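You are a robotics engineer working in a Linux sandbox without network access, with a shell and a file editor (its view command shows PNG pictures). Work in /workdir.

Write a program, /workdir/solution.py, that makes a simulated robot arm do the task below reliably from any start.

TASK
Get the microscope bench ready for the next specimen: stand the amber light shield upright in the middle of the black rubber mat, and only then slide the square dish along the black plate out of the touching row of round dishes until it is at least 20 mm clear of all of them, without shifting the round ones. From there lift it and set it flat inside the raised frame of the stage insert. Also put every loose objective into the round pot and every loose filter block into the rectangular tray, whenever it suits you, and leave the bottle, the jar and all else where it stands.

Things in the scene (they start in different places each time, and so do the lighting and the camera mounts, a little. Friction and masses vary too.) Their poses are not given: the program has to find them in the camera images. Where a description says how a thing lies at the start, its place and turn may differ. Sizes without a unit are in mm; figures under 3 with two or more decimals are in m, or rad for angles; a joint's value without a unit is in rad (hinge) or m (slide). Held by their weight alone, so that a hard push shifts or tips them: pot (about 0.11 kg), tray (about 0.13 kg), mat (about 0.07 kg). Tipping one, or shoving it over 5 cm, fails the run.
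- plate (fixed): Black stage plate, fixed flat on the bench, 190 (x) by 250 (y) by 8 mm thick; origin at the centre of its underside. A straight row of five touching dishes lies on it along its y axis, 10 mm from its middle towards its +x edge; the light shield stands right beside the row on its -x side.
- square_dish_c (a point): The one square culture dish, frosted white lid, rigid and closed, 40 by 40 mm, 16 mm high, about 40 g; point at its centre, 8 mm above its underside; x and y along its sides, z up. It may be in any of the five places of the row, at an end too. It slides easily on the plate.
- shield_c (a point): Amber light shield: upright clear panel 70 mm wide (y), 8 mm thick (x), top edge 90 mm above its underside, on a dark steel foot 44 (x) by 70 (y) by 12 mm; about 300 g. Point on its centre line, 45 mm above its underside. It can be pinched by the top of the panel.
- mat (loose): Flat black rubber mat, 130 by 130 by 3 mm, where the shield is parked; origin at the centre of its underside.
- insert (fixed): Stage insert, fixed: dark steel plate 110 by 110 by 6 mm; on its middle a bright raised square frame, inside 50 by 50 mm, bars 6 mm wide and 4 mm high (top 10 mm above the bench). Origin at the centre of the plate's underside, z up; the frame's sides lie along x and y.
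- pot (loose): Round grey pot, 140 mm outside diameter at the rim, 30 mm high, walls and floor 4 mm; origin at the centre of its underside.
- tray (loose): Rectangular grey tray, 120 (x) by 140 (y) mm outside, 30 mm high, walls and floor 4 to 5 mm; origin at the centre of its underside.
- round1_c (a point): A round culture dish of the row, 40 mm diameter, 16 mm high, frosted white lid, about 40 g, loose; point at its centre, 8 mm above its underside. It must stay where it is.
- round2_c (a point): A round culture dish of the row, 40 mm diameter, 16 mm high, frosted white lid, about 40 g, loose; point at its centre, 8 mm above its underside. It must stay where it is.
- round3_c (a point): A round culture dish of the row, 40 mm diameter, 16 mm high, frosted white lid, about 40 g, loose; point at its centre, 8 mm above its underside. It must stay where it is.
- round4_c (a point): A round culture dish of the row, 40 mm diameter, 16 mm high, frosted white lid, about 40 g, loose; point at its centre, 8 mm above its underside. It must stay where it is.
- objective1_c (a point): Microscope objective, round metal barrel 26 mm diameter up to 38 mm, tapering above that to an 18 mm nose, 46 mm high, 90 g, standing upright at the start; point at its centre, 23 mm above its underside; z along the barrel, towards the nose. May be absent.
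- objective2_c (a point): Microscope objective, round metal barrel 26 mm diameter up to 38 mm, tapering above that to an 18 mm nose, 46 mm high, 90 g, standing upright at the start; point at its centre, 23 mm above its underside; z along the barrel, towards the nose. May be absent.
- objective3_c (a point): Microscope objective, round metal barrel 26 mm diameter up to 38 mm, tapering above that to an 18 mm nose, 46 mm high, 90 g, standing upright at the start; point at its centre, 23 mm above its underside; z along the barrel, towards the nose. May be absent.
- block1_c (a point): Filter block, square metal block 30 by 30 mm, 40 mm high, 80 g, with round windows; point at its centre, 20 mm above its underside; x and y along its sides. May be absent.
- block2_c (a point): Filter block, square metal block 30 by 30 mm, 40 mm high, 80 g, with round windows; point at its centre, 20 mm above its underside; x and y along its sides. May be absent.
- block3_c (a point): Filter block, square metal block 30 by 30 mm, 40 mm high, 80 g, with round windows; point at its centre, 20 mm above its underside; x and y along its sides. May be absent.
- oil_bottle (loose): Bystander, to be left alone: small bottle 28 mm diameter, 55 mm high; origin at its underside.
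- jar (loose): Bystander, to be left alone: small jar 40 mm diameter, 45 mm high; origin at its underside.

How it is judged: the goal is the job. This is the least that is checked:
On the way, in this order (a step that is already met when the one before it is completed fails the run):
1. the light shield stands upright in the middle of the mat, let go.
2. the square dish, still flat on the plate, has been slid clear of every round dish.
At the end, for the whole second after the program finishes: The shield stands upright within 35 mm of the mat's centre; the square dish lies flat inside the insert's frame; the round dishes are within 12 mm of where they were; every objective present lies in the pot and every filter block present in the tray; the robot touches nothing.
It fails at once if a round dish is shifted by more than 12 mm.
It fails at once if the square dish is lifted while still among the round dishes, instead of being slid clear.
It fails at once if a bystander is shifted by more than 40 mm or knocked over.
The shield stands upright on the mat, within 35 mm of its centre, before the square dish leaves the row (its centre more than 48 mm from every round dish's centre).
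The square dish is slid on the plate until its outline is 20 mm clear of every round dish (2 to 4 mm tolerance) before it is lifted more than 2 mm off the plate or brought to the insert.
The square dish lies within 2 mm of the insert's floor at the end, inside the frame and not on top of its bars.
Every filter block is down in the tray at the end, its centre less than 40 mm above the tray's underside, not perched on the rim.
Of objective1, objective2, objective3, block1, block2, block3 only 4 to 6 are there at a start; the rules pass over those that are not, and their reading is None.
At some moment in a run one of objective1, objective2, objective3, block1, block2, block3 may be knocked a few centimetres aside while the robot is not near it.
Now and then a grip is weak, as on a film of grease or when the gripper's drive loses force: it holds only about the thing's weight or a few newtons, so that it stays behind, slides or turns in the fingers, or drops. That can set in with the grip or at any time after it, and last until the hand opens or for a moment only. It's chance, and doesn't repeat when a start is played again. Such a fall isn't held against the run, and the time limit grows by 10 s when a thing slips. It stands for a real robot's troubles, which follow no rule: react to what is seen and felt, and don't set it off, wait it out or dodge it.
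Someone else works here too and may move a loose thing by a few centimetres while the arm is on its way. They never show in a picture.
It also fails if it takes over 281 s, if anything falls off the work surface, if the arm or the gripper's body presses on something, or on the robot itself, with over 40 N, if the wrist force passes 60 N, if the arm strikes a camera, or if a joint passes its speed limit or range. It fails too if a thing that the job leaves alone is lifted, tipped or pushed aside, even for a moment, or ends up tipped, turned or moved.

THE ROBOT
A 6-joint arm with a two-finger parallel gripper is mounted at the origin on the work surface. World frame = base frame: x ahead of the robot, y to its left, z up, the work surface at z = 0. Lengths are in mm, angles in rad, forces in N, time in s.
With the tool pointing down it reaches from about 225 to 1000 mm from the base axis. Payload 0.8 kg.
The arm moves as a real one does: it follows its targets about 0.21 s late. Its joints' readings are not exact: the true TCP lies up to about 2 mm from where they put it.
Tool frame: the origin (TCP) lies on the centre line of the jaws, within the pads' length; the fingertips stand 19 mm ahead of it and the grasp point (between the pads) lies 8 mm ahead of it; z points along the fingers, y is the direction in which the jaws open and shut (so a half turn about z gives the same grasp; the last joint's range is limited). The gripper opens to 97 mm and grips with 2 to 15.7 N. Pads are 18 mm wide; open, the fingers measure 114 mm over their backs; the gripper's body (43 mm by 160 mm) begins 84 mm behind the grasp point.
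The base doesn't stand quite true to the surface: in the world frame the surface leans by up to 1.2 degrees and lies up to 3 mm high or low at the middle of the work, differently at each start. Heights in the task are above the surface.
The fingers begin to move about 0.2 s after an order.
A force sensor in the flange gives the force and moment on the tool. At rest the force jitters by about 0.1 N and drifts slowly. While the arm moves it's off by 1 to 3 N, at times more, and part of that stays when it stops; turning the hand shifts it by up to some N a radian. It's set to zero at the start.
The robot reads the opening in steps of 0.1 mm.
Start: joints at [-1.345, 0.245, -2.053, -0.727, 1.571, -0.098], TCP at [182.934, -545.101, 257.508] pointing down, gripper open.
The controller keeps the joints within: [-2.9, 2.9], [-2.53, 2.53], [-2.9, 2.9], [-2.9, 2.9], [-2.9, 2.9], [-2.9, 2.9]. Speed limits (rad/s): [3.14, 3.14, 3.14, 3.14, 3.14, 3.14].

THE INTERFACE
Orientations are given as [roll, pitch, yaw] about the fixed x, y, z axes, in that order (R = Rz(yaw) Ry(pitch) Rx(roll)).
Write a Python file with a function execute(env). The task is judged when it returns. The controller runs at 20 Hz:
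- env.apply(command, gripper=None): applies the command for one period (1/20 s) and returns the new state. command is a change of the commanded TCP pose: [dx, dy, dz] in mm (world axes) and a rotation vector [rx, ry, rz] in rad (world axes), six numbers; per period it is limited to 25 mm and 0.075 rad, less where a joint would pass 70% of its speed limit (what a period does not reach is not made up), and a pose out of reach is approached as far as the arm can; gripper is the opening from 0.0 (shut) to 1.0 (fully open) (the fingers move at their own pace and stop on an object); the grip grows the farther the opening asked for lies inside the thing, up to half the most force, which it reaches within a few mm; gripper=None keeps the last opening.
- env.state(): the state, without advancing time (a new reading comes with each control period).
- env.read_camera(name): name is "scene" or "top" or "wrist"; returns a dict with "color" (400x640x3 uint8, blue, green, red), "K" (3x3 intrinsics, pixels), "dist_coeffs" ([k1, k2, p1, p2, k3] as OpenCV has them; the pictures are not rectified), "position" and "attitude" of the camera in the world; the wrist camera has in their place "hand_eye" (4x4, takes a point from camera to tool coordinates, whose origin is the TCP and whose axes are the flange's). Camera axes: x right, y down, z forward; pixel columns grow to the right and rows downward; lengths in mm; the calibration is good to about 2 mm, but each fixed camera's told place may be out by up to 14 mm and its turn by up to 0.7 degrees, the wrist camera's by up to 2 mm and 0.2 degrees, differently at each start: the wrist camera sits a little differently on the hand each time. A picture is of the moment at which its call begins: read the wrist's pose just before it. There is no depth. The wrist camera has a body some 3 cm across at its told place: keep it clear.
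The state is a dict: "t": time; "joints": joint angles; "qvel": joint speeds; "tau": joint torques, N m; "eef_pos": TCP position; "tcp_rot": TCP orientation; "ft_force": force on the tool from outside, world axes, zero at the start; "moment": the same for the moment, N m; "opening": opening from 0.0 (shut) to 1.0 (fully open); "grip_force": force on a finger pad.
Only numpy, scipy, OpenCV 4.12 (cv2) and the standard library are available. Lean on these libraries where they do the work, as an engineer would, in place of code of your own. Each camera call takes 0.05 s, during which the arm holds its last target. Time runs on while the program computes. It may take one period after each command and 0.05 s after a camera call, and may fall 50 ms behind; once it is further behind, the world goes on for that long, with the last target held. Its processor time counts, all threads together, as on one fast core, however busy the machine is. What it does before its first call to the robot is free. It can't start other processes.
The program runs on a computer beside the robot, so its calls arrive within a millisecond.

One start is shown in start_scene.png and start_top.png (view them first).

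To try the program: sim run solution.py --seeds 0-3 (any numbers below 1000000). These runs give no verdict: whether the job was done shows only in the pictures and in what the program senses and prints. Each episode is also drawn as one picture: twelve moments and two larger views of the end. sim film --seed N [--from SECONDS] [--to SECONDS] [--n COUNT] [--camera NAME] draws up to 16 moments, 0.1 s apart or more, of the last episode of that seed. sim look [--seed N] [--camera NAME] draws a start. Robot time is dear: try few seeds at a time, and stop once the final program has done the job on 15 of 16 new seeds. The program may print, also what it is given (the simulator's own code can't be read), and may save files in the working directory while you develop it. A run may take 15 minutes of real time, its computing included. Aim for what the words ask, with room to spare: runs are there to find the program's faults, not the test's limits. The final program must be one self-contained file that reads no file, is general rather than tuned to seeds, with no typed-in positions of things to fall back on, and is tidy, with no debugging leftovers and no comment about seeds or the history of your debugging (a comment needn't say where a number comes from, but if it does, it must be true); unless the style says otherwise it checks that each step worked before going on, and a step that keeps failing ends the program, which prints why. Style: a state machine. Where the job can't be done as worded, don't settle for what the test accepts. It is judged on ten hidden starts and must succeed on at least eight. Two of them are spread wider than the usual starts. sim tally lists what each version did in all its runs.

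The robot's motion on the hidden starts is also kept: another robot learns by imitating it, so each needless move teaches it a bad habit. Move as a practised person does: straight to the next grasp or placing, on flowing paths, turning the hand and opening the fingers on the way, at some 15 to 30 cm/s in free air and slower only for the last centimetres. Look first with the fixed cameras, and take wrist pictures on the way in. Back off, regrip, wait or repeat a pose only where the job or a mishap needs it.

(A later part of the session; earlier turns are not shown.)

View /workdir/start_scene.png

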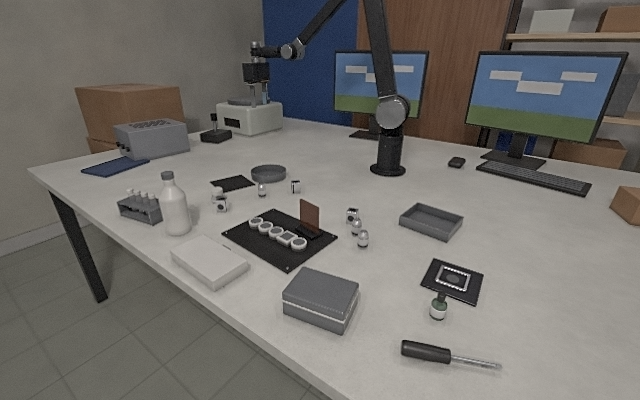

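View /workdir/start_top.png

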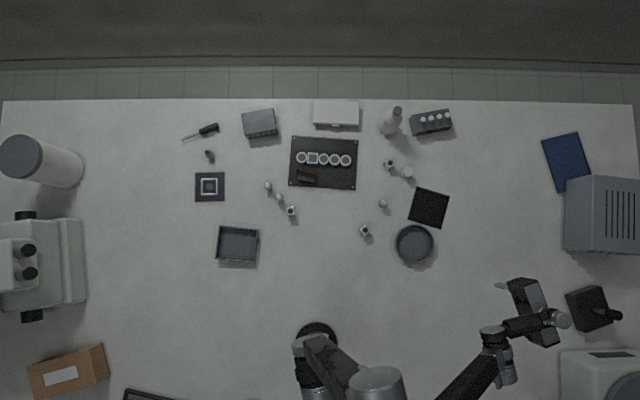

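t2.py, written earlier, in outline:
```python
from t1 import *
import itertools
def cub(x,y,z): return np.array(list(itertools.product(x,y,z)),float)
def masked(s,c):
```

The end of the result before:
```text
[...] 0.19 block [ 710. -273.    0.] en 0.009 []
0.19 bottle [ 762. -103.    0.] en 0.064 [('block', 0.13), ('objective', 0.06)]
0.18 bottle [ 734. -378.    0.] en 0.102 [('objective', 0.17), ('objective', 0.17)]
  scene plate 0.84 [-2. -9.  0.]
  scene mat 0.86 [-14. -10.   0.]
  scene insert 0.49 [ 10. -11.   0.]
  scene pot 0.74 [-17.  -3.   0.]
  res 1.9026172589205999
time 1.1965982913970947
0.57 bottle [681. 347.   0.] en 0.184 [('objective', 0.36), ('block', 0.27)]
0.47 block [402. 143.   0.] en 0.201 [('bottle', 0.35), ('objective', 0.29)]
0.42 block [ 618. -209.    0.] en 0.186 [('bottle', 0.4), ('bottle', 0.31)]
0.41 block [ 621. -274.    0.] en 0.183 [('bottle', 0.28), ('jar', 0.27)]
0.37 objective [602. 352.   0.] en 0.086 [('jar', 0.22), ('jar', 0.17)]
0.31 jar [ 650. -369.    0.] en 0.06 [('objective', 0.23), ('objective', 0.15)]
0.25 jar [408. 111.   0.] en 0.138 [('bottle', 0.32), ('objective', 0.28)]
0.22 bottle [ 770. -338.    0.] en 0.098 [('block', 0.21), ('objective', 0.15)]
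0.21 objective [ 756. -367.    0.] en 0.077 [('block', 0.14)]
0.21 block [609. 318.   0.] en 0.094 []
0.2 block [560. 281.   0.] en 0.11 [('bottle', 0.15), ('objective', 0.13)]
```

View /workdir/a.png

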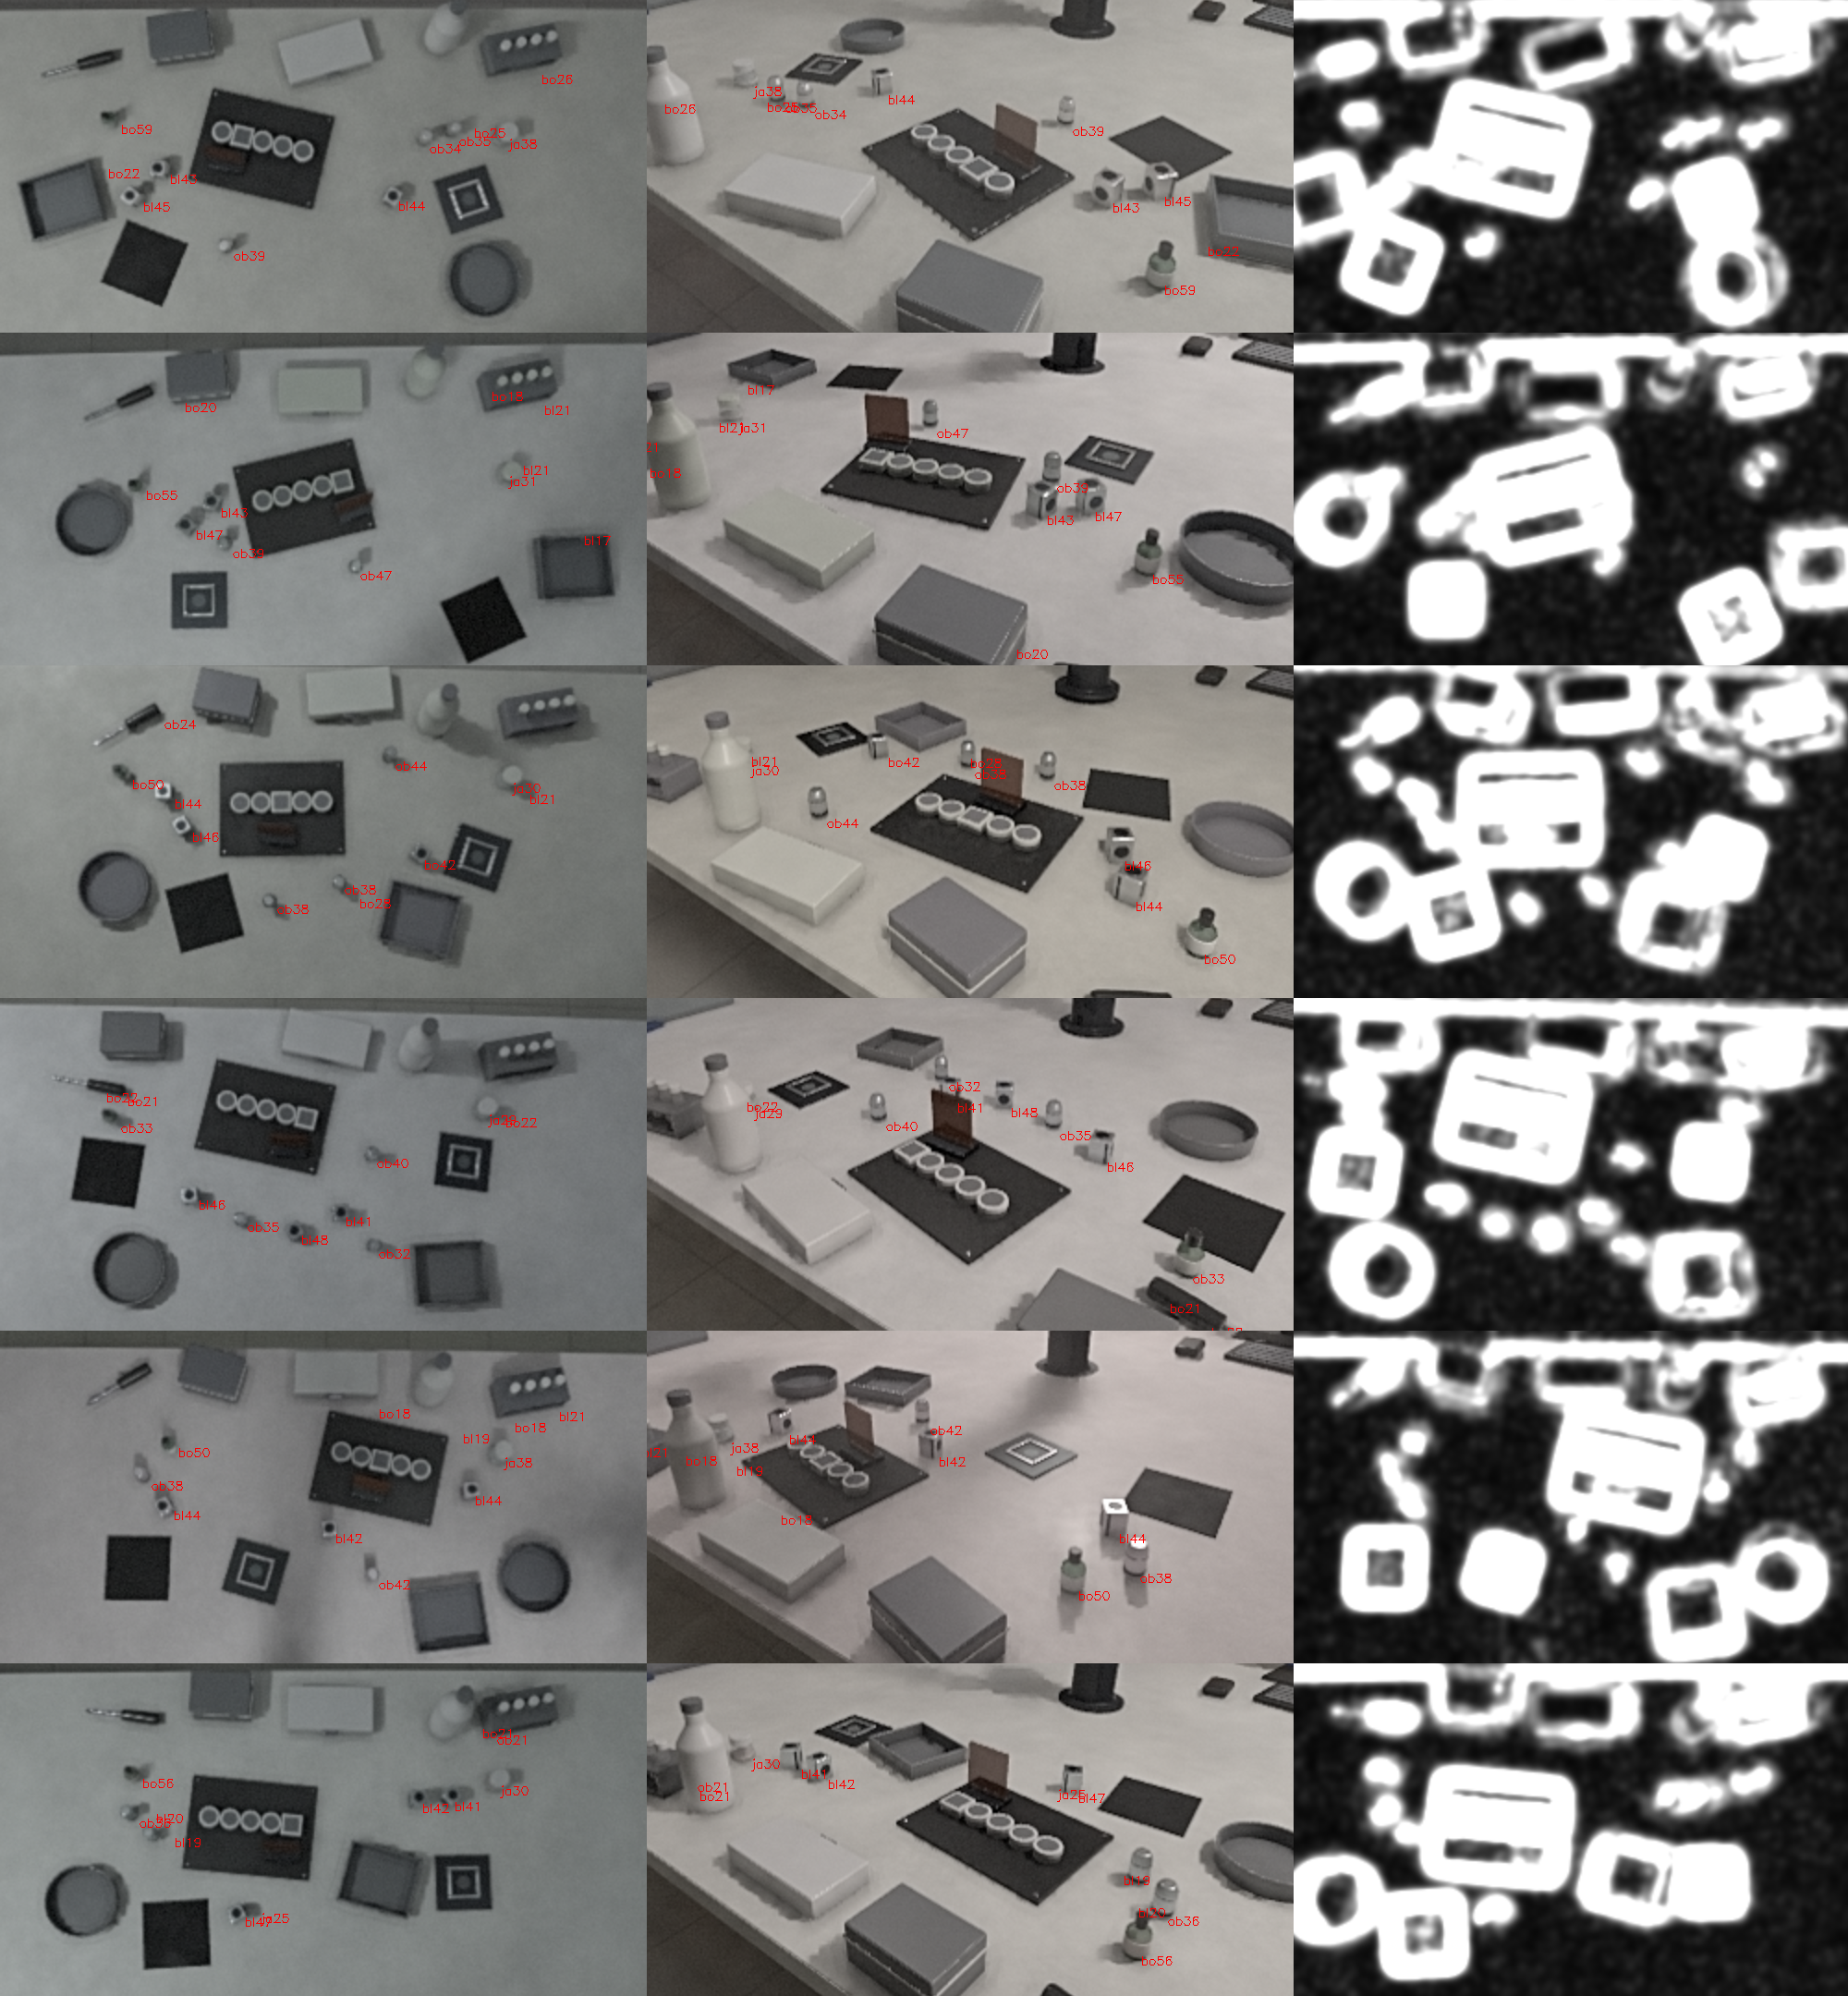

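```bash
cd /workdir; cat > t4.py <<'E'
from t2 import *
B=pickle.load(open('B.pkl','rb'));PP=pickle.load(open('PP.pkl','rb'))
offs=[(-9,-4),(11,-18),(0,8),(-14,-3),(11,-2),(4,-3)]
S=[];crops=[]
for di,(d,b,pp) in enumerate(zip(D,B,PP)):
  for r0 in pp:
    if r0[0]<.3: continue
    o=r0[2]+np.r_[offs[di],0]
    for k,(s,c) in enumerate(d['w']):
        if k in (5,8,13): continue
        v=masked(s,c)
        if v.match(SHAPES['objective'],o,0,np.zeros((1,2)))[1][0]<.95: continue
        out={}
        for n in ('objective','block','jar','bottle','objective lying','block lying'):
            sh=SHAPES[n]; r=best_pose([v],sh,o,sh.yaws(5),disc(15,2.5),True); out[n]=polish([v],sh,r[1],r[2],2.5)
        bn=max(out,key=lambda n:out[n][0])
        print(di,k,r0[1].ljust(10),'' if bn==r0[1] else '!!'+bn,' '.join('%.2f'%out[n][0] for n in out),out[bn][1].round(1)[:2],round(out[bn][2],2),round(v.mm_per_pixel(o),2))
        S.append((di,k,bn,out[bn]))
        if np.random.rand()<.35 or bn in('jar','bottle'):
            im=cv2.resize(v.color,None,fx=3,fy=3,interpolation=cv2.INTER_CUBIC);draw(v,im,SHAPES[bn],*out[bn][1:],3)
            crops.append(cv2.getRectSubPix(im,(220,220),tuple(v.project(out[bn][1]+23*UP)*3)))
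pickle.dump(S,open('S.pkl','wb'))
crops=crops[:63]
cv2.imwrite('a.png',np.vstack([np.hstack(crops[i:i+9]) for i in range(0,len(crops)-8,9)]))
E
python3 t4.py
```

View /workdir/a.png

```text
0 6 block       0.23 0.65 0.23 0.20 0.35 0.50 [510.3 343. ] 0.85 1.28
0 7 block       0.23 0.62 0.28 0.21 0.26 0.52 [509.7 342.4] 0.85 1.15
0 9 block       0.28 0.55 0.25 0.24 0.34 0.44 [509.4 339.9] 0.92 0.9
0 10 block       0.26 0.59 0.21 0.18 0.33 0.52 [509.1 341.8] 0.88 0.91
0 2 block       0.40 0.50 0.21 0.31 0.27 0.34 [ 509.5 -160.8] 0.99 1.26
0 3 block       0.32 0.59 0.25 0.38 0.33 0.43 [ 508.6 -159.6] 0.96 1.19
0 4 block       0.47 0.53 0.31 0.37 0.33 0.37 [ 507.9 -158.6] 1.01 1.2
0 6 block       0.40 0.55 0.26 0.39 0.32 0.45 [ 506.1 -158.9] 1.01 1.29
0 7 block       0.40 0.57 0.22 0.35 0.36 0.46 [ 505.4 -158.9] 1.03 1.21
0 9 block       0.45 0.57 0.23 0.34 0.33 0.38 [ 505.1 -158.9] 1.03 1.06
0 10 block       0.40 0.58 0.18 0.33 0.32 0.41 [ 505.4 -158.9] 1.03 1.03
0 11 block       0.37 0.59 0.23 0.31 0.31 0.45 [ 506.1 -158.9] 1.03 0.99
0 12 block       0.28 0.57 0.26 0.26 0.26 0.45 [ 506.4 -158.9] 1.01 0.97
0 14 block       0.34 0.48 0.25 0.35 0.25 0.37 [ 507.3 -158.3] 1.06 0.96
0 6 block       0.42 0.59 0.31 0.26 0.33 0.47 [563.9 290.8] -0.09 1.24
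0 7 block       0.40 0.53 0.30 0.30 0.34 0.43 [563.6 290.2] -0.11 1.11
0 9 block       0.36 0.55 0.32 0.33 0.30 0.42 [563.2 287.7] 1.48 0.88
0 10 block       0.38 0.54 0.31 0.28 0.30 0.37 [562.9 289.6] -0.13 0.88
0 9 objective   0.45 0.21 0.18 0.33 0.27 0.22 [413.  156.9] 0.0 1.03
0 10 objective   0.44 0.22 0.17 0.25 0.31 0.19 [413.  157.9] 0.0 1.03
0 6 objective   0.37 0.16 0.21 0.20 0.28 0.23 [ 637.9 -281.7] 0.0 1.19
0 12 objective   0.39 0.15 0.22 0.19 0.31 0.26 [ 638.5 -282.3] 0.0 0.86
0 3 objective   0.39 0.21 0.26 0.32 0.26 0.25 [ 624.2 -228.4] 0.0 1.09
0 4 objective   0.49 0.22 0.30 0.24 0.36 0.33 [ 623.  -226.5] 0.0 1.1
0 6 objective   0.46 0.15 0.29 0.19 0.27 0.26 [ 622.4 -226.2] 0.0 1.2
0 7 objective   0.44 0.18 0.22 0.25 0.31 0.26 [ 622.1 -226.5] 0.0 1.12
0 11 objective   0.41 0.18 0.19 0.22 0.29 0.22 [ 622.1 -226.5] 0.0 0.91
0 12 objective   0.43 0.16 0.22 0.19 0.31 0.25 [ 622.4 -226.8] 0.0 0.88
0 14 objective   0.44 0.17 0.18 0.29 0.22 0.19 [ 623.3 -226.8] 0.0 0.86
1 7 bottle      0.29 0.17 0.16 0.40 0.25 0.21 [610.6 343.4] 0.0 1.07
1 10 bottle      0.30 0.15 0.13 0.45 0.28 0.22 [609. 344.] 0.0 0.84
1 6 block       0.46 0.62 0.26 0.38 0.33 0.40 [529.1 245.7] 0.79 1.27
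1 7 block       0.40 0.60 0.27 0.32 0.36 0.37 [528.2 246.3] 0.81 1.15
1 9 block       0.30 0.53 0.27 0.34 0.29 0.37 [526.6 246.6] 0.81 0.92
1 10 block       0.29 0.57 0.24 0.37 0.31 0.49 [526.9 246.6] 0.85 0.92
1 11 block       0.41 0.55 0.25 0.32 0.29 0.43 [528.8 245.4] 0.76 0.97
1 3 objective   0.51 0.26 0.25 0.35 0.33 0.23 [443.2 -82.2] 0.0 1.27
1 4 objective   0.53 0.20 0.25 0.19 0.33 0.27 [442.9 -81.6] 0.0 1.27
1 7 objective   0.52 0.23 0.22 0.36 0.35 0.28 [440.4 -80. ] 0.0 1.25
1 4 block       0.38 0.58 0.22 0.29 0.35 0.53 [574.6 192.4] 1.3 1.23
1 6 block       0.29 0.50 0.26 0.28 0.27 0.35 [574.  195.2] 1.24 1.24
1 7 block       0.28 0.49 0.27 0.35 0.30 0.36 [573.1 194.6] 1.32 1.12
1 9 block       0.44 0.58 0.25 0.33 0.30 0.43 [571.5 195.9] 1.28 0.9
1 10 block       0.31 0.51 0.29 0.33 0.26 0.35 [571.8 195.6] 1.28 0.9
1 11 block       0.26 0.52 0.26 0.27 0.29 0.41 [573.7 194.3] 1.3 0.93
1 4 objective   0.53 0.24 0.20 0.27 0.42 0.27 [494.4 172. ] 0.0 1.29
1 9 objective   0.49 0.22 0.25 0.26 0.33 0.26 [491.3 174.5] 0.0 0.97
1 10 objective   0.47 0.23 0.23 0.23 0.34 0.25 [492.9 174.2] 0.0 0.97
1 12 objective   0.50 0.25 0.18 0.28 0.39 0.28 [493.8 173.2] 0.0 1.01
2 6 block       0.47 0.55 0.25 0.40 0.35 0.43 [558.5 279.6] 0.58 1.25
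2 7 block       0.48 0.55 0.25 0.36 0.37 0.43 [557.9 279.9] 0.58 1.12
2 9 block       0.39 0.57 0.24 0.32 0.30 0.43 [556.3 279.9] 0.56 0.89
2 10 block       0.46 0.55 0.26 0.37 0.37 0.46 [556.3 279.9] 0.52 0.89
2 6 objective   0.49 0.19 0.32 0.35 0.30 0.23 [ 709.6 -125.3] 0.0 1.13
2 7 objective   0.49 0.20 0.24 0.28 0.26 0.28 [ 708.6 -125.9] 0.0 1.04
2 11 objective   0.49 0.21 0.24 0.26 0.35 0.26 [ 709.2 -125.9] 0.0 0.83
2 6 block       0.31 0.62 0.27 0.30 0.34 0.51 [626.3 319.6] -0.02 1.2
2 7 block       0.26 0.58 0.23 0.29 0.29 0.49 [625.4 319.9] 0.0 1.07
2 10 block       0.27 0.59 0.27 0.25 0.32 0.50 [624.8 319.9] 0.02 0.83
2 2 bottle     !!block 0.44 0.60 0.23 0.28 0.36 0.51 [ 509.9 -191. ] 1.01 1.25
2 3 bottle     !!block 0.35 0.59 0.26 0.45 0.38 0.52 [ 511.2 -188.2] 0.92 1.18
2 4 bottle     !!block 0.47 0.56 0.32 0.39 0.36 0.44 [ 511.2 -184.4] 0.99 1.19
2 6 bottle     !!block 0.30 0.53 0.31 0.33 0.33 0.39 [ 511.8 -182.9] 0.96 1.29
2 7 bottle     !!block 0.40 0.59 0.29 0.35 0.37 0.42 [ 511.2 -181.9] 0.96 1.2
2 10 bottle     !!block 0.44 0.50 0.22 0.26 0.35 0.44 [ 510.6 -179.8] 0.99 1.03
2 11 bottle     !!block 0.40 0.59 0.24 0.30 0.35 0.42 [ 512.1 -181.9] 0.94 0.99
2 12 bottle     !!block 0.32 0.58 0.26 0.27 0.24 0.36 [ 512.4 -183.5] 0.92 0.97
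2 14 bottle     !!block 0.40 0.56 0.25 0.42 0.33 0.42 [ 512.4 -186. ] 0.99 0.95
2 6 objective   0.53 0.18 0.21 0.32 0.33 0.23 [418.4 104.6] 0.0 1.36
2 7 objective   0.54 0.18 0.25 0.30 0.31 0.26 [417.8 105.9] 0.0 1.25
2 10 objective   0.53 0.22 0.27 0.26 0.32 0.31 [417.2 106.8] 0.0 1.04
2 3 objective   0.49 0.24 0.17 0.24 0.40 0.23 [455.  -34.1] 0.0 1.28
2 4 objective   0.50 0.20 0.25 0.32 0.31 0.25 [455.6 -30.3] 0.0 1.27
2 6 objective   0.49 0.18 0.28 0.27 0.27 0.27 [455.6 -27.8] 0.0 1.33
2 12 objective   0.54 0.18 0.18 0.27 0.28 0.20 [456.6 -29.1] 0.0 1.02
2 6 jar         0.27 0.17 0.42 0.20 0.24 0.24 [ 665.4 -361.4] 0.0 1.16
3 6 block       0.34 0.60 0.27 0.38 0.31 0.43 [440.3  28.2] 0.52 1.34
3 7 block       0.37 0.60 0.27 0.36 0.27 0.49 [439.4  29.1] 0.52 1.24
3 11 block       0.30 0.57 0.25 0.32 0.24 0.41 [440.3  28.2] 0.52 1.04
3 12 block       0.38 0.57 0.26 0.35 0.31 0.43 [440.6  27.2] 0.52 1.04
3 4 block       0.25 0.57 0.25 0.25 0.31 0.50 [505.2 229.6] 0.16 1.29
3 6 block       0.31 0.65 0.26 0.29 0.28 0.41 [504.9 230.2] 0.16 1.29
3 7 block       0.32 0.64 0.25 0.28 0.32 0.48 [503.9 230.9] 0.16 1.17
3 9 block       0.38 0.62 0.26 0.35 0.29 0.40 [502.7 230.2] 0.16 0.94
3 10 block       0.30 0.57 0.26 0.32 0.25 0.41 [503.3 229.6] 0.14 0.94
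3 11 block       0.27 0.61 0.23 0.23 0.27 0.47 [504.6 230.6] 0.18 0.99
3 3 block       0.31 0.55 0.35 0.22 0.31 0.38 [474.6 -64.4] 0.13 1.25
3 4 block       0.39 0.59 0.35 0.46 0.36 0.40 [475.2 -61.2] 0.14 1.25
3 6 block       0.43 0.62 0.27 0.46 0.46 0.50 [474.9 -60. ] 0.14 1.31
3 7 block       0.44 0.55 0.29 0.39 0.31 0.43 [473.9 -59.4] 0.14 1.22
3 12 block       0.35 0.56 0.20 0.29 0.37 0.50 [475.2 -61.6] 0.09 1.01
3 3 objective   0.44 0.18 0.20 0.20 0.35 0.21 [ 592.7 -126.2] 0.0 1.15
3 4 objective   0.41 0.22 0.22 0.22 0.30 0.22 [ 593.3 -122.4] 0.0 1.15
3 6 objective   0.45 0.22 0.24 0.34 0.39 0.24 [ 592.7 -121.8] 0.0 1.22
3 7 objective   0.43 0.27 0.23 0.38 0.40 0.30 [ 592.1 -120.6] 0.0 1.13
3 10 objective   0.53 0.27 0.20 0.34 0.37 0.28 [ 590.5 -122.1] 0.0 0.95
3 11 objective   0.43 0.23 0.25 0.31 0.38 0.25 [ 592.7 -122.1] 0.0 0.93
3 12 objective   0.49 0.17 0.22 0.28 0.32 0.24 [ 592.1 -123.1] 0.0 0.91
3 14 objective   0.46 0.20 0.22 0.22 0.29 0.24 [ 593.  -126.2] 0.0 0.91
3 4 objective   0.49 0.26 0.22 0.28 0.37 0.30 [461.1 130.9] 0.0 1.3
3 10 objective   0.51 0.21 0.20 0.36 0.28 0.21 [459.2 131.9] 0.0 1.0
3 4 objective   0.44 0.22 0.25 0.41 0.30 0.20 [ 415.4 -126.6] 0.0 1.28
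3 14 objective   0.52 0.26 0.19 0.31 0.31 0.23 [ 416.1 -128.5] 0.0 1.04
4 6 bottle      0.32 0.22 0.20 0.55 0.30 0.28 [686.2 301.1] 0.0 1.14
4 7 bottle      0.32 0.21 0.23 0.51 0.28 0.26 [685.6 302. ] 0.0 1.02
4 6 block       0.37 0.56 0.25 0.30 0.32 0.46 [558.8 305.6] 0.52 1.25
4 7 block       0.40 0.56 0.27 0.32 0.31 0.43 [558.2 305.9] 0.54 1.11
4 9 block       0.33 0.51 0.22 0.36 0.30 0.46 [556.9 307.5] 0.49 0.88
4 10 block       0.35 0.54 0.22 0.30 0.30 0.43 [557.2 306.9] 0.54 0.88
4 4 block       0.40 0.58 0.31 0.41 0.37 0.45 [ 596.5 -297.8] 0.13 1.11
4 6 block       0.34 0.59 0.24 0.32 0.30 0.49 [ 595.9 -296.8] 0.11 1.22
4 7 block       0.37 0.61 0.25 0.27 0.35 0.51 [ 595.6 -297.8] 0.09 1.15
4 12 block       0.31 0.62 0.22 0.24 0.29 0.52 [ 595.9 -297.1] 0.11 0.89
4 14 block       0.34 0.57 0.27 0.35 0.32 0.43 [ 597.1 -297.1] 0.09 0.86
4 4 objective   0.44 0.20 0.25 0.25 0.30 0.26 [ 429.2 -103.9] 0.0 1.27
4 14 objective   0.46 0.24 0.17 0.28 0.33 0.21 [ 428.  -102.4] 0.0 1.04
4 3 block       0.33 0.60 0.25 0.32 0.28 0.45 [518.8 -20.4] 0.14 1.25
4 4 block       0.41 0.56 0.26 0.43 0.29 0.41 [518.1 -19.2] 0.09 1.23
4 6 block       0.44 0.56 0.30 0.47 0.39 0.49 [517.5 -19.2] 0.16 1.28
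4 7 block       0.33 0.62 0.33 0.37 0.36 0.49 [516.6 -18.6] 0.16 1.18
4 9 block       0.28 0.58 0.20 0.26 0.29 0.42 [515.9 -17.9] 0.16 1.01
4 10 block       0.24 0.57 0.20 0.21 0.25 0.33 [515.9 -18.2] 0.22 0.99
4 12 block       0.31 0.52 0.27 0.35 0.31 0.32 [517.2 -17.9] 0.14 0.97
4 14 block       0.38 0.60 0.18 0.27 0.40 0.55 [518.4 -19.2] 0.14 1.0
4 7 objective   0.49 0.22 0.23 0.35 0.40 0.23 [624.1 355.2] 0.0 1.06
4 10 objective   0.48 0.24 0.20 0.28 0.30 0.29 [623.4 356.1] 0.0 0.83
4 6 jar         0.17 0.14 0.32 0.15 0.24 0.22 [ 674.3 -359.9] 0.0 1.16
5 7 bottle      0.32 0.24 0.21 0.56 0.29 0.23 [683.4 349.6] 0.0 1.02
5 6 block       0.30 0.62 0.29 0.28 0.32 0.37 [406.4 141.8] 0.45 1.37
5 9 block       0.38 0.66 0.20 0.33 0.35 0.54 [404.2 143.1] 0.43 1.04
5 10 block       0.30 0.55 0.21 0.28 0.32 0.48 [405.2 142.8] 0.45 1.04
5 3 block       0.34 0.54 0.27 0.33 0.29 0.39 [ 621.  -217.9] -0.09 1.09
5 4 block       0.33 0.58 0.28 0.45 0.31 0.41 [ 622.6 -213.5] -0.09 1.11
5 6 block       0.40 0.54 0.20 0.38 0.33 0.44 [ 623.2 -209.1] -0.04 1.2
5 7 block       0.30 0.48 0.20 0.26 0.28 0.38 [ 622.2 -207.6] -0.11 1.12
5 11 block       0.34 0.53 0.16 0.26 0.26 0.44 [ 623.2 -207.6] -0.04 0.9
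5 12 block       0.35 0.50 0.26 0.29 0.25 0.42 [ 623.5 -210.1] -0.09 0.88
5 14 block       0.37 0.53 0.27 0.36 0.30 0.34 [ 622.9 -214.1] -0.04 0.86
5 6 block       0.30 0.53 0.22 0.22 0.27 0.32 [ 626.5 -274.1] 0.67 1.2
5 7 block       0.27 0.51 0.19 0.28 0.27 0.34 [ 625.2 -271.6] 0.65 1.12
5 12 block       0.27 0.41 0.19 0.22 0.28 0.38 [ 626.2 -273.8] 0.74 0.87
5 14 block       0.37 0.50 0.27 0.34 0.39 0.45 [ 625.9 -279.1] 0.65 0.84
5 7 objective   0.50 0.28 0.20 0.40 0.38 0.24 [604.2 360. ] 0.0 1.08
5 9 objective   0.45 0.24 0.26 0.32 0.29 0.28 [603.2 354.1] 0.0 0.83
5 10 objective   0.45 0.27 0.16 0.31 0.35 0.24 [603.2 354.7] 0.0 0.84
5 6 jar         0.22 0.17 0.35 0.19 0.24 0.21 [ 657.3 -364.5] 0.0 1.17
```

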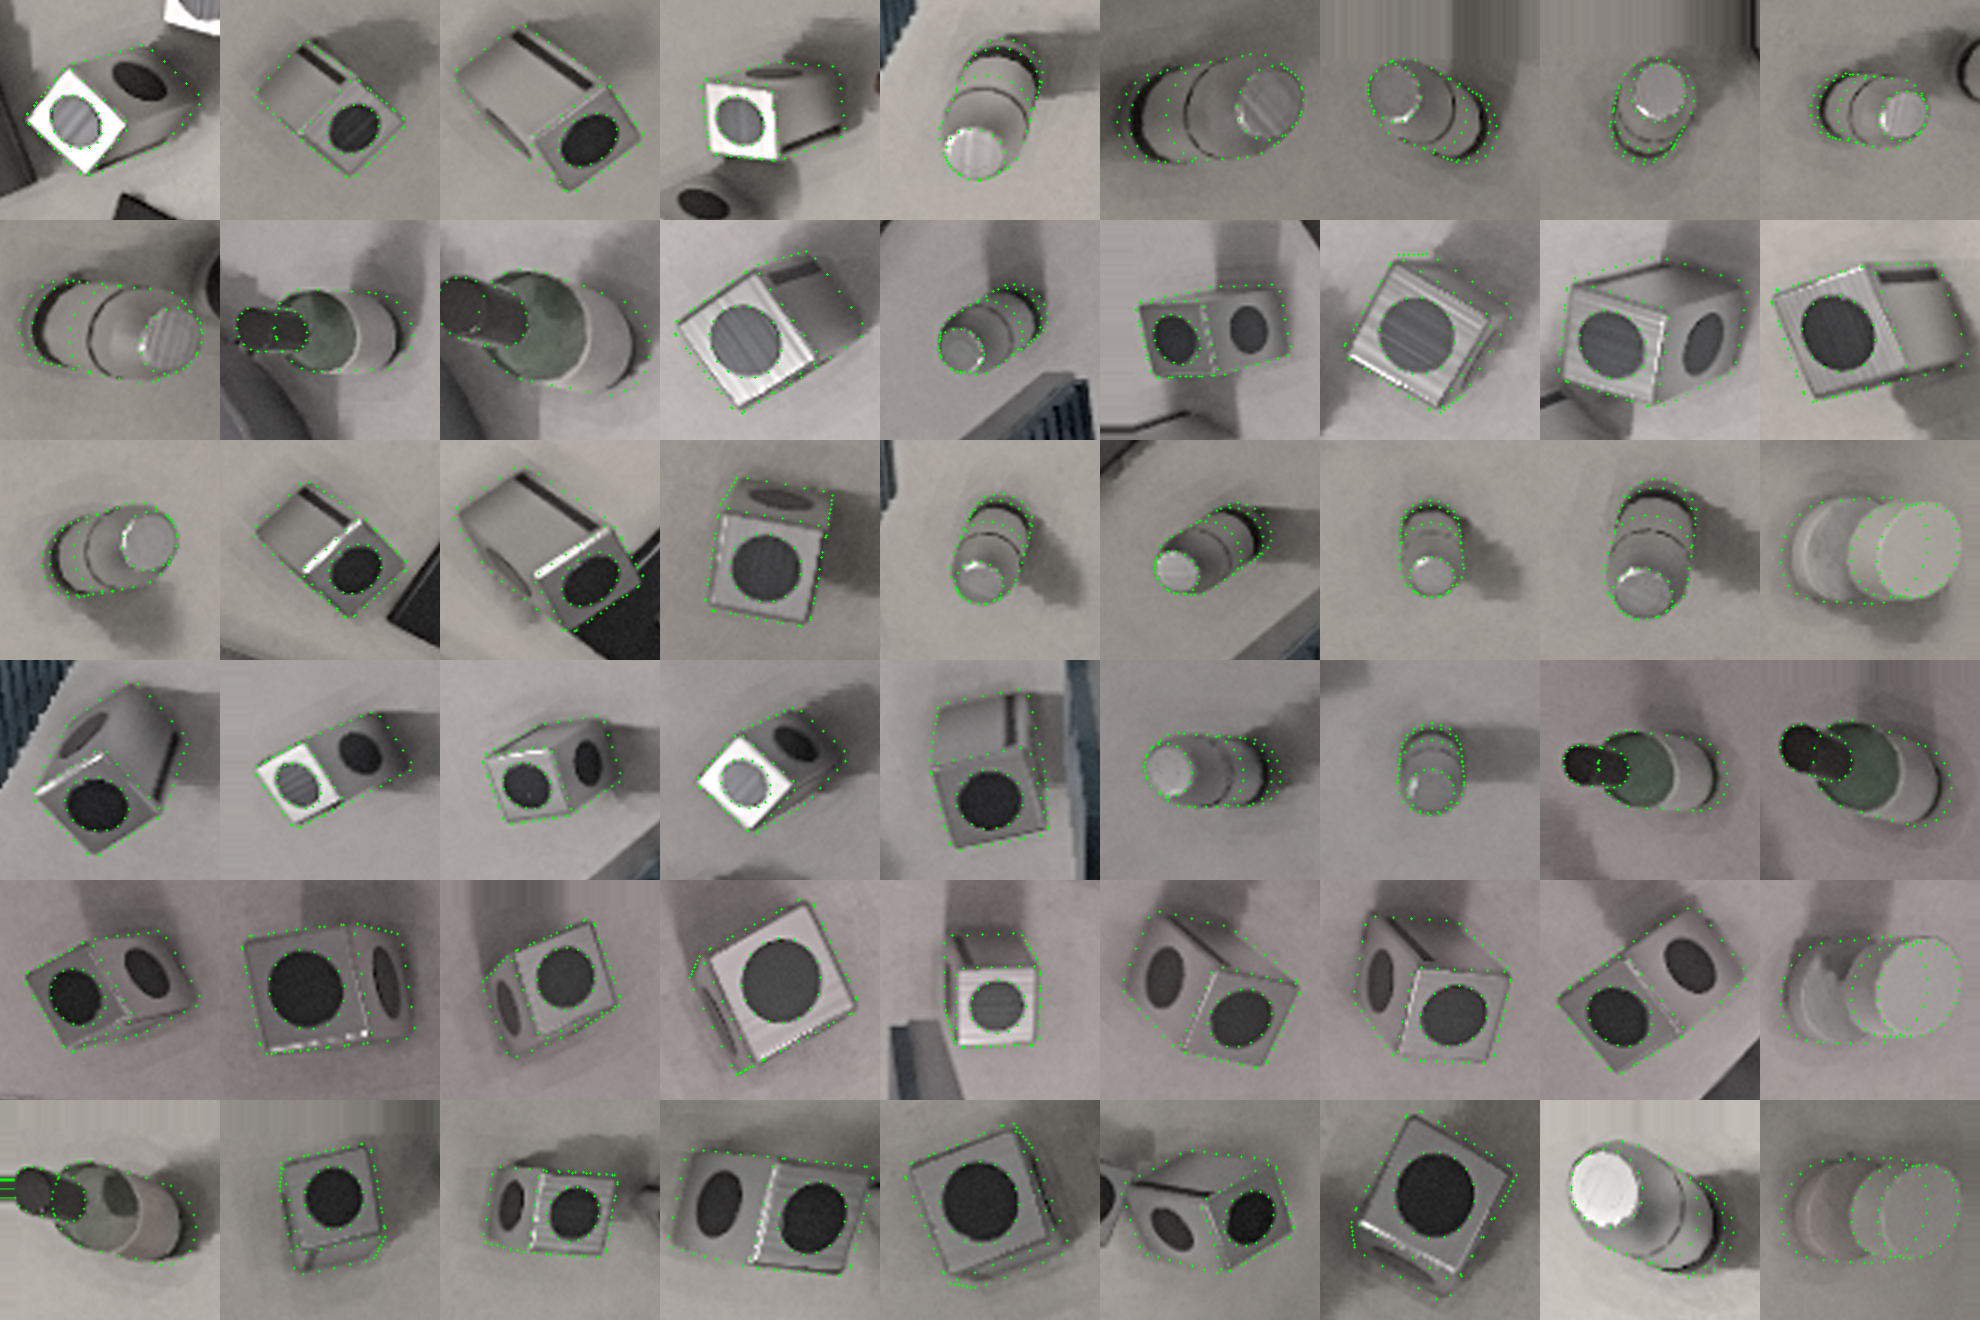

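```bash
cd /workdir; cat > t5.py <<'E'
from t2 import *
S=pickle.load(open('S.pkl','rb'));B=pickle.load(open('B.pkl','rb'))
def samp(v,P):
    g=cv2.cvtColor(v.color,cv2.COLOR_BGR2GRAY).astype(np.float32); uv=v.project(P).astype(np.float32)
    return cv2.remap(g,uv[...,0],uv[...,1],cv2.INTER_CUBIC)
for name,R in(('objective',13),('bottle',14),('jar',20)):
    out=[];zs=np.arange(-4,50,1.)
    for di,k,n,(sc,o,yaw) in S:
        if n!=name: continue
        v=masked(*D[di]['w'][k]); d=v.position-o
        if np.hypot(*d[:2])/d[2]<.5: continue
        a=np.arctan2(d[1],d[0])+np.linspace(-.5,.5,7)
        P=o+np.stack([R*np.cos(a)[None]+0*zs[:,None],R*np.sin(a)[None]+0*zs[:,None],zs[:,None]+0*a],-1)
        p=samp(v,P).mean(1); out.append(p/np.median(p))
    print(name,len(out),' '.join('%d:%.2f'%(z,x) for z,x in zip(zs,np.mean(out,0))))
out=[];rs=np.arange(5,20,.5)
for di,k,n,(sc,o,yaw) in S:
    if n!='block': continue
    v=masked(*D[di]['w'][k]);a=yaw+np.arange(4)*np.pi/2
    p=samp(v,o+np.stack([rs[:,None]*np.cos(a),rs[:,None]*np.sin(a),40+0*rs[:,None]*a],-1)).mean(1);out.append(p/p[15])
print(' '.join('%.1f:%.2f'%(z,x) for z,x in zip(rs,np.mean(out,0))))
# rectified crops
def ortho(v,o,yaw,r,z,n=480):
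    t=np.linspace(-r,r,n);P=np.stack([*np.meshgrid(t,-t),np.full((n,n),z)],-1)@rot_z(yaw).T+o
    uv=v.project(P).astype(np.float32);im=cv2.remap(v.color,uv[...,0],uv[...,1],cv2.INTER_CUBIC)
    im=cv2.convertScaleAbs(im,alpha=1.6)
    for x in np.arange(-(r//10)*10,r,10):
        i=int((x+r)/2/r*(n-1)); im[n//2-4:n//2+4,i]=(0,0,255); im[i,n//2-4:n//2+4]=(0,0,255)
    return im
L=[]
for di,k,n,o,yaw in((5,14,'tray',(470,-137,-4),2.855),(1,0,'tray',(432.7,-512,-2),.017),(4,14,'pot',(425.2,-420,0),0),(0,3,'pot',(350.6,-331.2,-2),0)):
    v=masked(*D[di]['w'][k])
    L+=[ortho(v,np.array(o),yaw,85,30),ortho(v,np.array(o),yaw,85,0)]
v=masked(*D[2]['w'][10]);o=np.array([599.7,87.8,-2]);L+=[ortho(v,o+[10,0,0],.032,60,24),ortho(v,o+[-40,0,0],.032,60,98),ortho(v,o+[-40,0,0],.032,60,20),ortho(v,o,.032,140,8)]
cv2.imwrite('a.png',np.vstack([np.hstack(L[i:i+4]) for i in (0,4,8)]))
E
python3 t5.py
```

View /workdir/a.png

```text
objective 28 -4:1.03 -3:1.00 -2:0.97 -1:0.93 0:0.89 1:0.83 2:0.79 3:0.78 4:0.78 5:0.77 6:0.69 7:0.53 8:0.38 9:0.32 10:0.32 11:0.37 12:0.55 13:0.81 14:1.01 15:1.07 16:1.08 17:1.08 18:1.09 19:1.09 20:1.10 21:1.11 22:1.11 23:1.12 24:1.11 25:1.11 26:1.13 27:1.14 28:1.14 29:1.11 30:0.97 31:0.77 32:0.79 33:0.98 34:1.09 35:1.10 36:1.08 37:1.06 38:1.04 39:1.02 40:1.01 41:1.00 42:0.98 43:0.96 44:0.95 45:0.94 46:0.93 47:0.93 48:0.92 49:0.93
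bottle 5 -4:1.25 -3:1.22 -2:1.18 -1:1.14 0:1.09 1:1.04 2:0.98 3:0.92 4:0.82 5:0.68 6:0.50 7:0.39 8:0.58 9:0.93 10:1.13 11:1.16 12:1.15 13:1.16 14:1.16 15:1.17 16:1.18 17:1.19 18:1.20 19:1.21 20:1.21 21:1.20 22:1.20 23:1.20 24:1.20 25:1.23 26:1.36 27:1.45 28:1.25 29:0.93 30:0.81 31:0.83 32:0.84 33:0.84 34:0.83 35:0.83 36:0.83 37:0.82 38:0.81 39:0.83 40:0.84 41:0.85 42:0.87 43:0.89 44:0.90 45:0.91 46:0.91 47:0.91 48:0.91 49:0.88
jar 3 -4:1.06 -3:1.05 -2:1.04 -1:1.03 0:0.99 1:0.94 2:0.89 3:0.85 4:0.84 5:0.86 6:0.89 7:0.93 8:0.97 9:0.99 10:1.02 11:1.07 12:1.11 13:1.12 14:1.11 15:1.09 16:1.06 17:1.04 18:1.02 19:1.00 20:0.98 21:0.97 22:0.97 23:0.97 24:0.96 25:0.95 26:0.93 27:0.91 28:0.89 29:0.88 30:0.87 31:0.86 32:0.86 33:0.87 34:0.91 35:0.98 36:1.05 37:1.08 38:1.09 39:1.08 40:1.07 41:1.07 42:1.07 43:1.06 44:1.06 45:1.05 46:1.05 47:1.08 48:1.14 49:1.21
5.0:0.41 5.5:0.41 6.0:0.40 6.5:0.40 7.0:0.39 7.5:0.38 8.0:0.37 8.5:0.38 9.0:0.42 9.5:0.56 10.0:0.76 10.5:0.91 11.0:0.98 11.5:1.00 12.0:1.00 12.5:1.00 13.0:0.99 13.5:0.95 14.0:0.90 14.5:0.89 15.0:0.90 15.5:0.91 16.0:0.91 16.5:0.92 17.0:0.92 17.5:0.92 18.0:0.92 18.5:0.92 19.0:0.92 19.5:0.92
```

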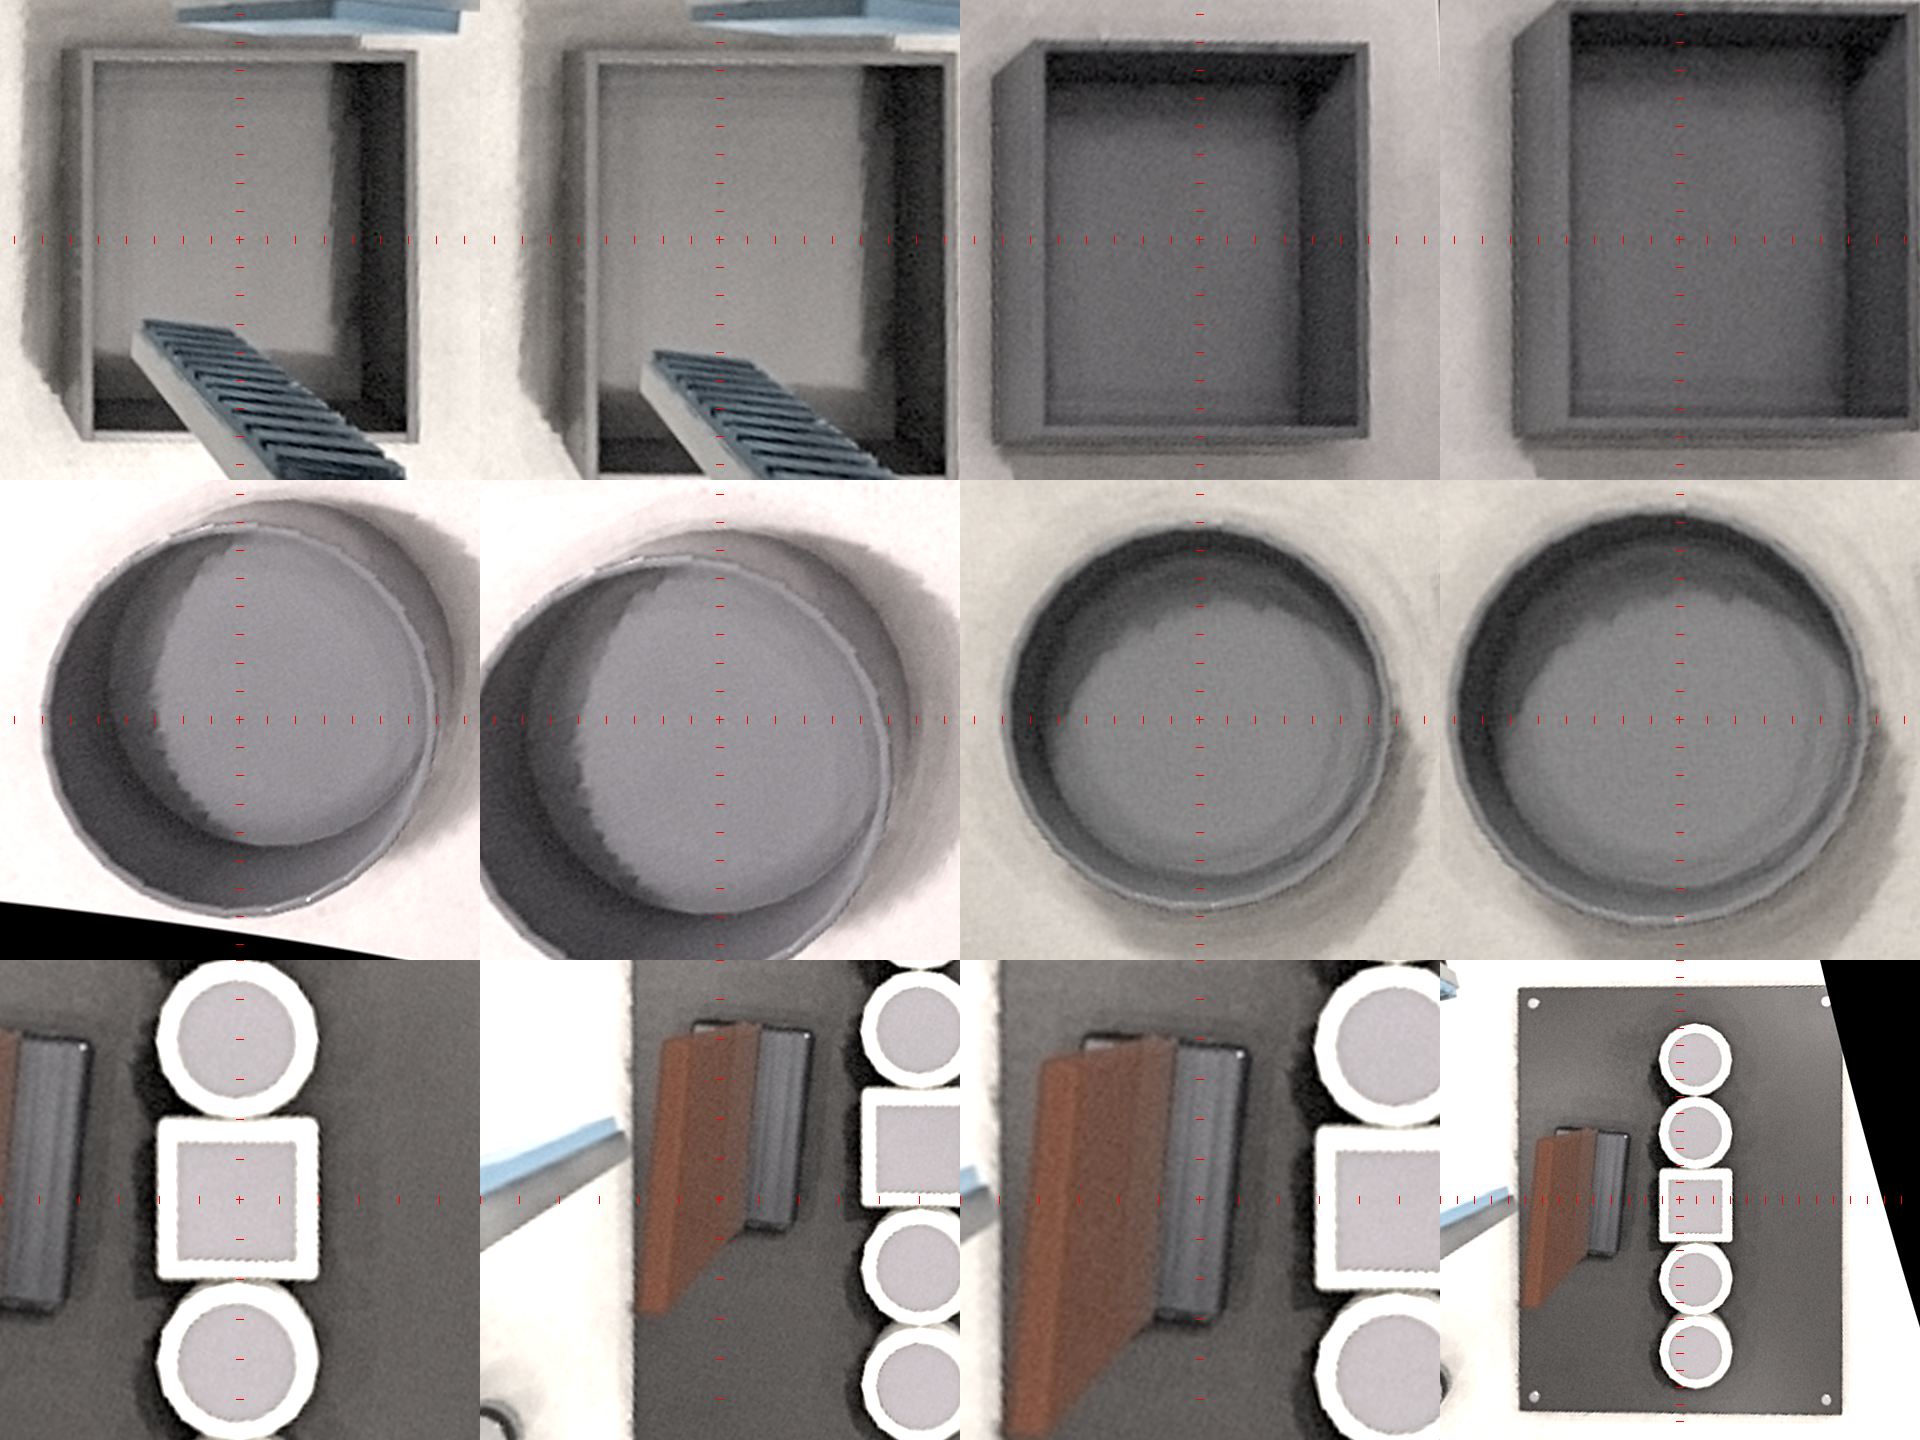

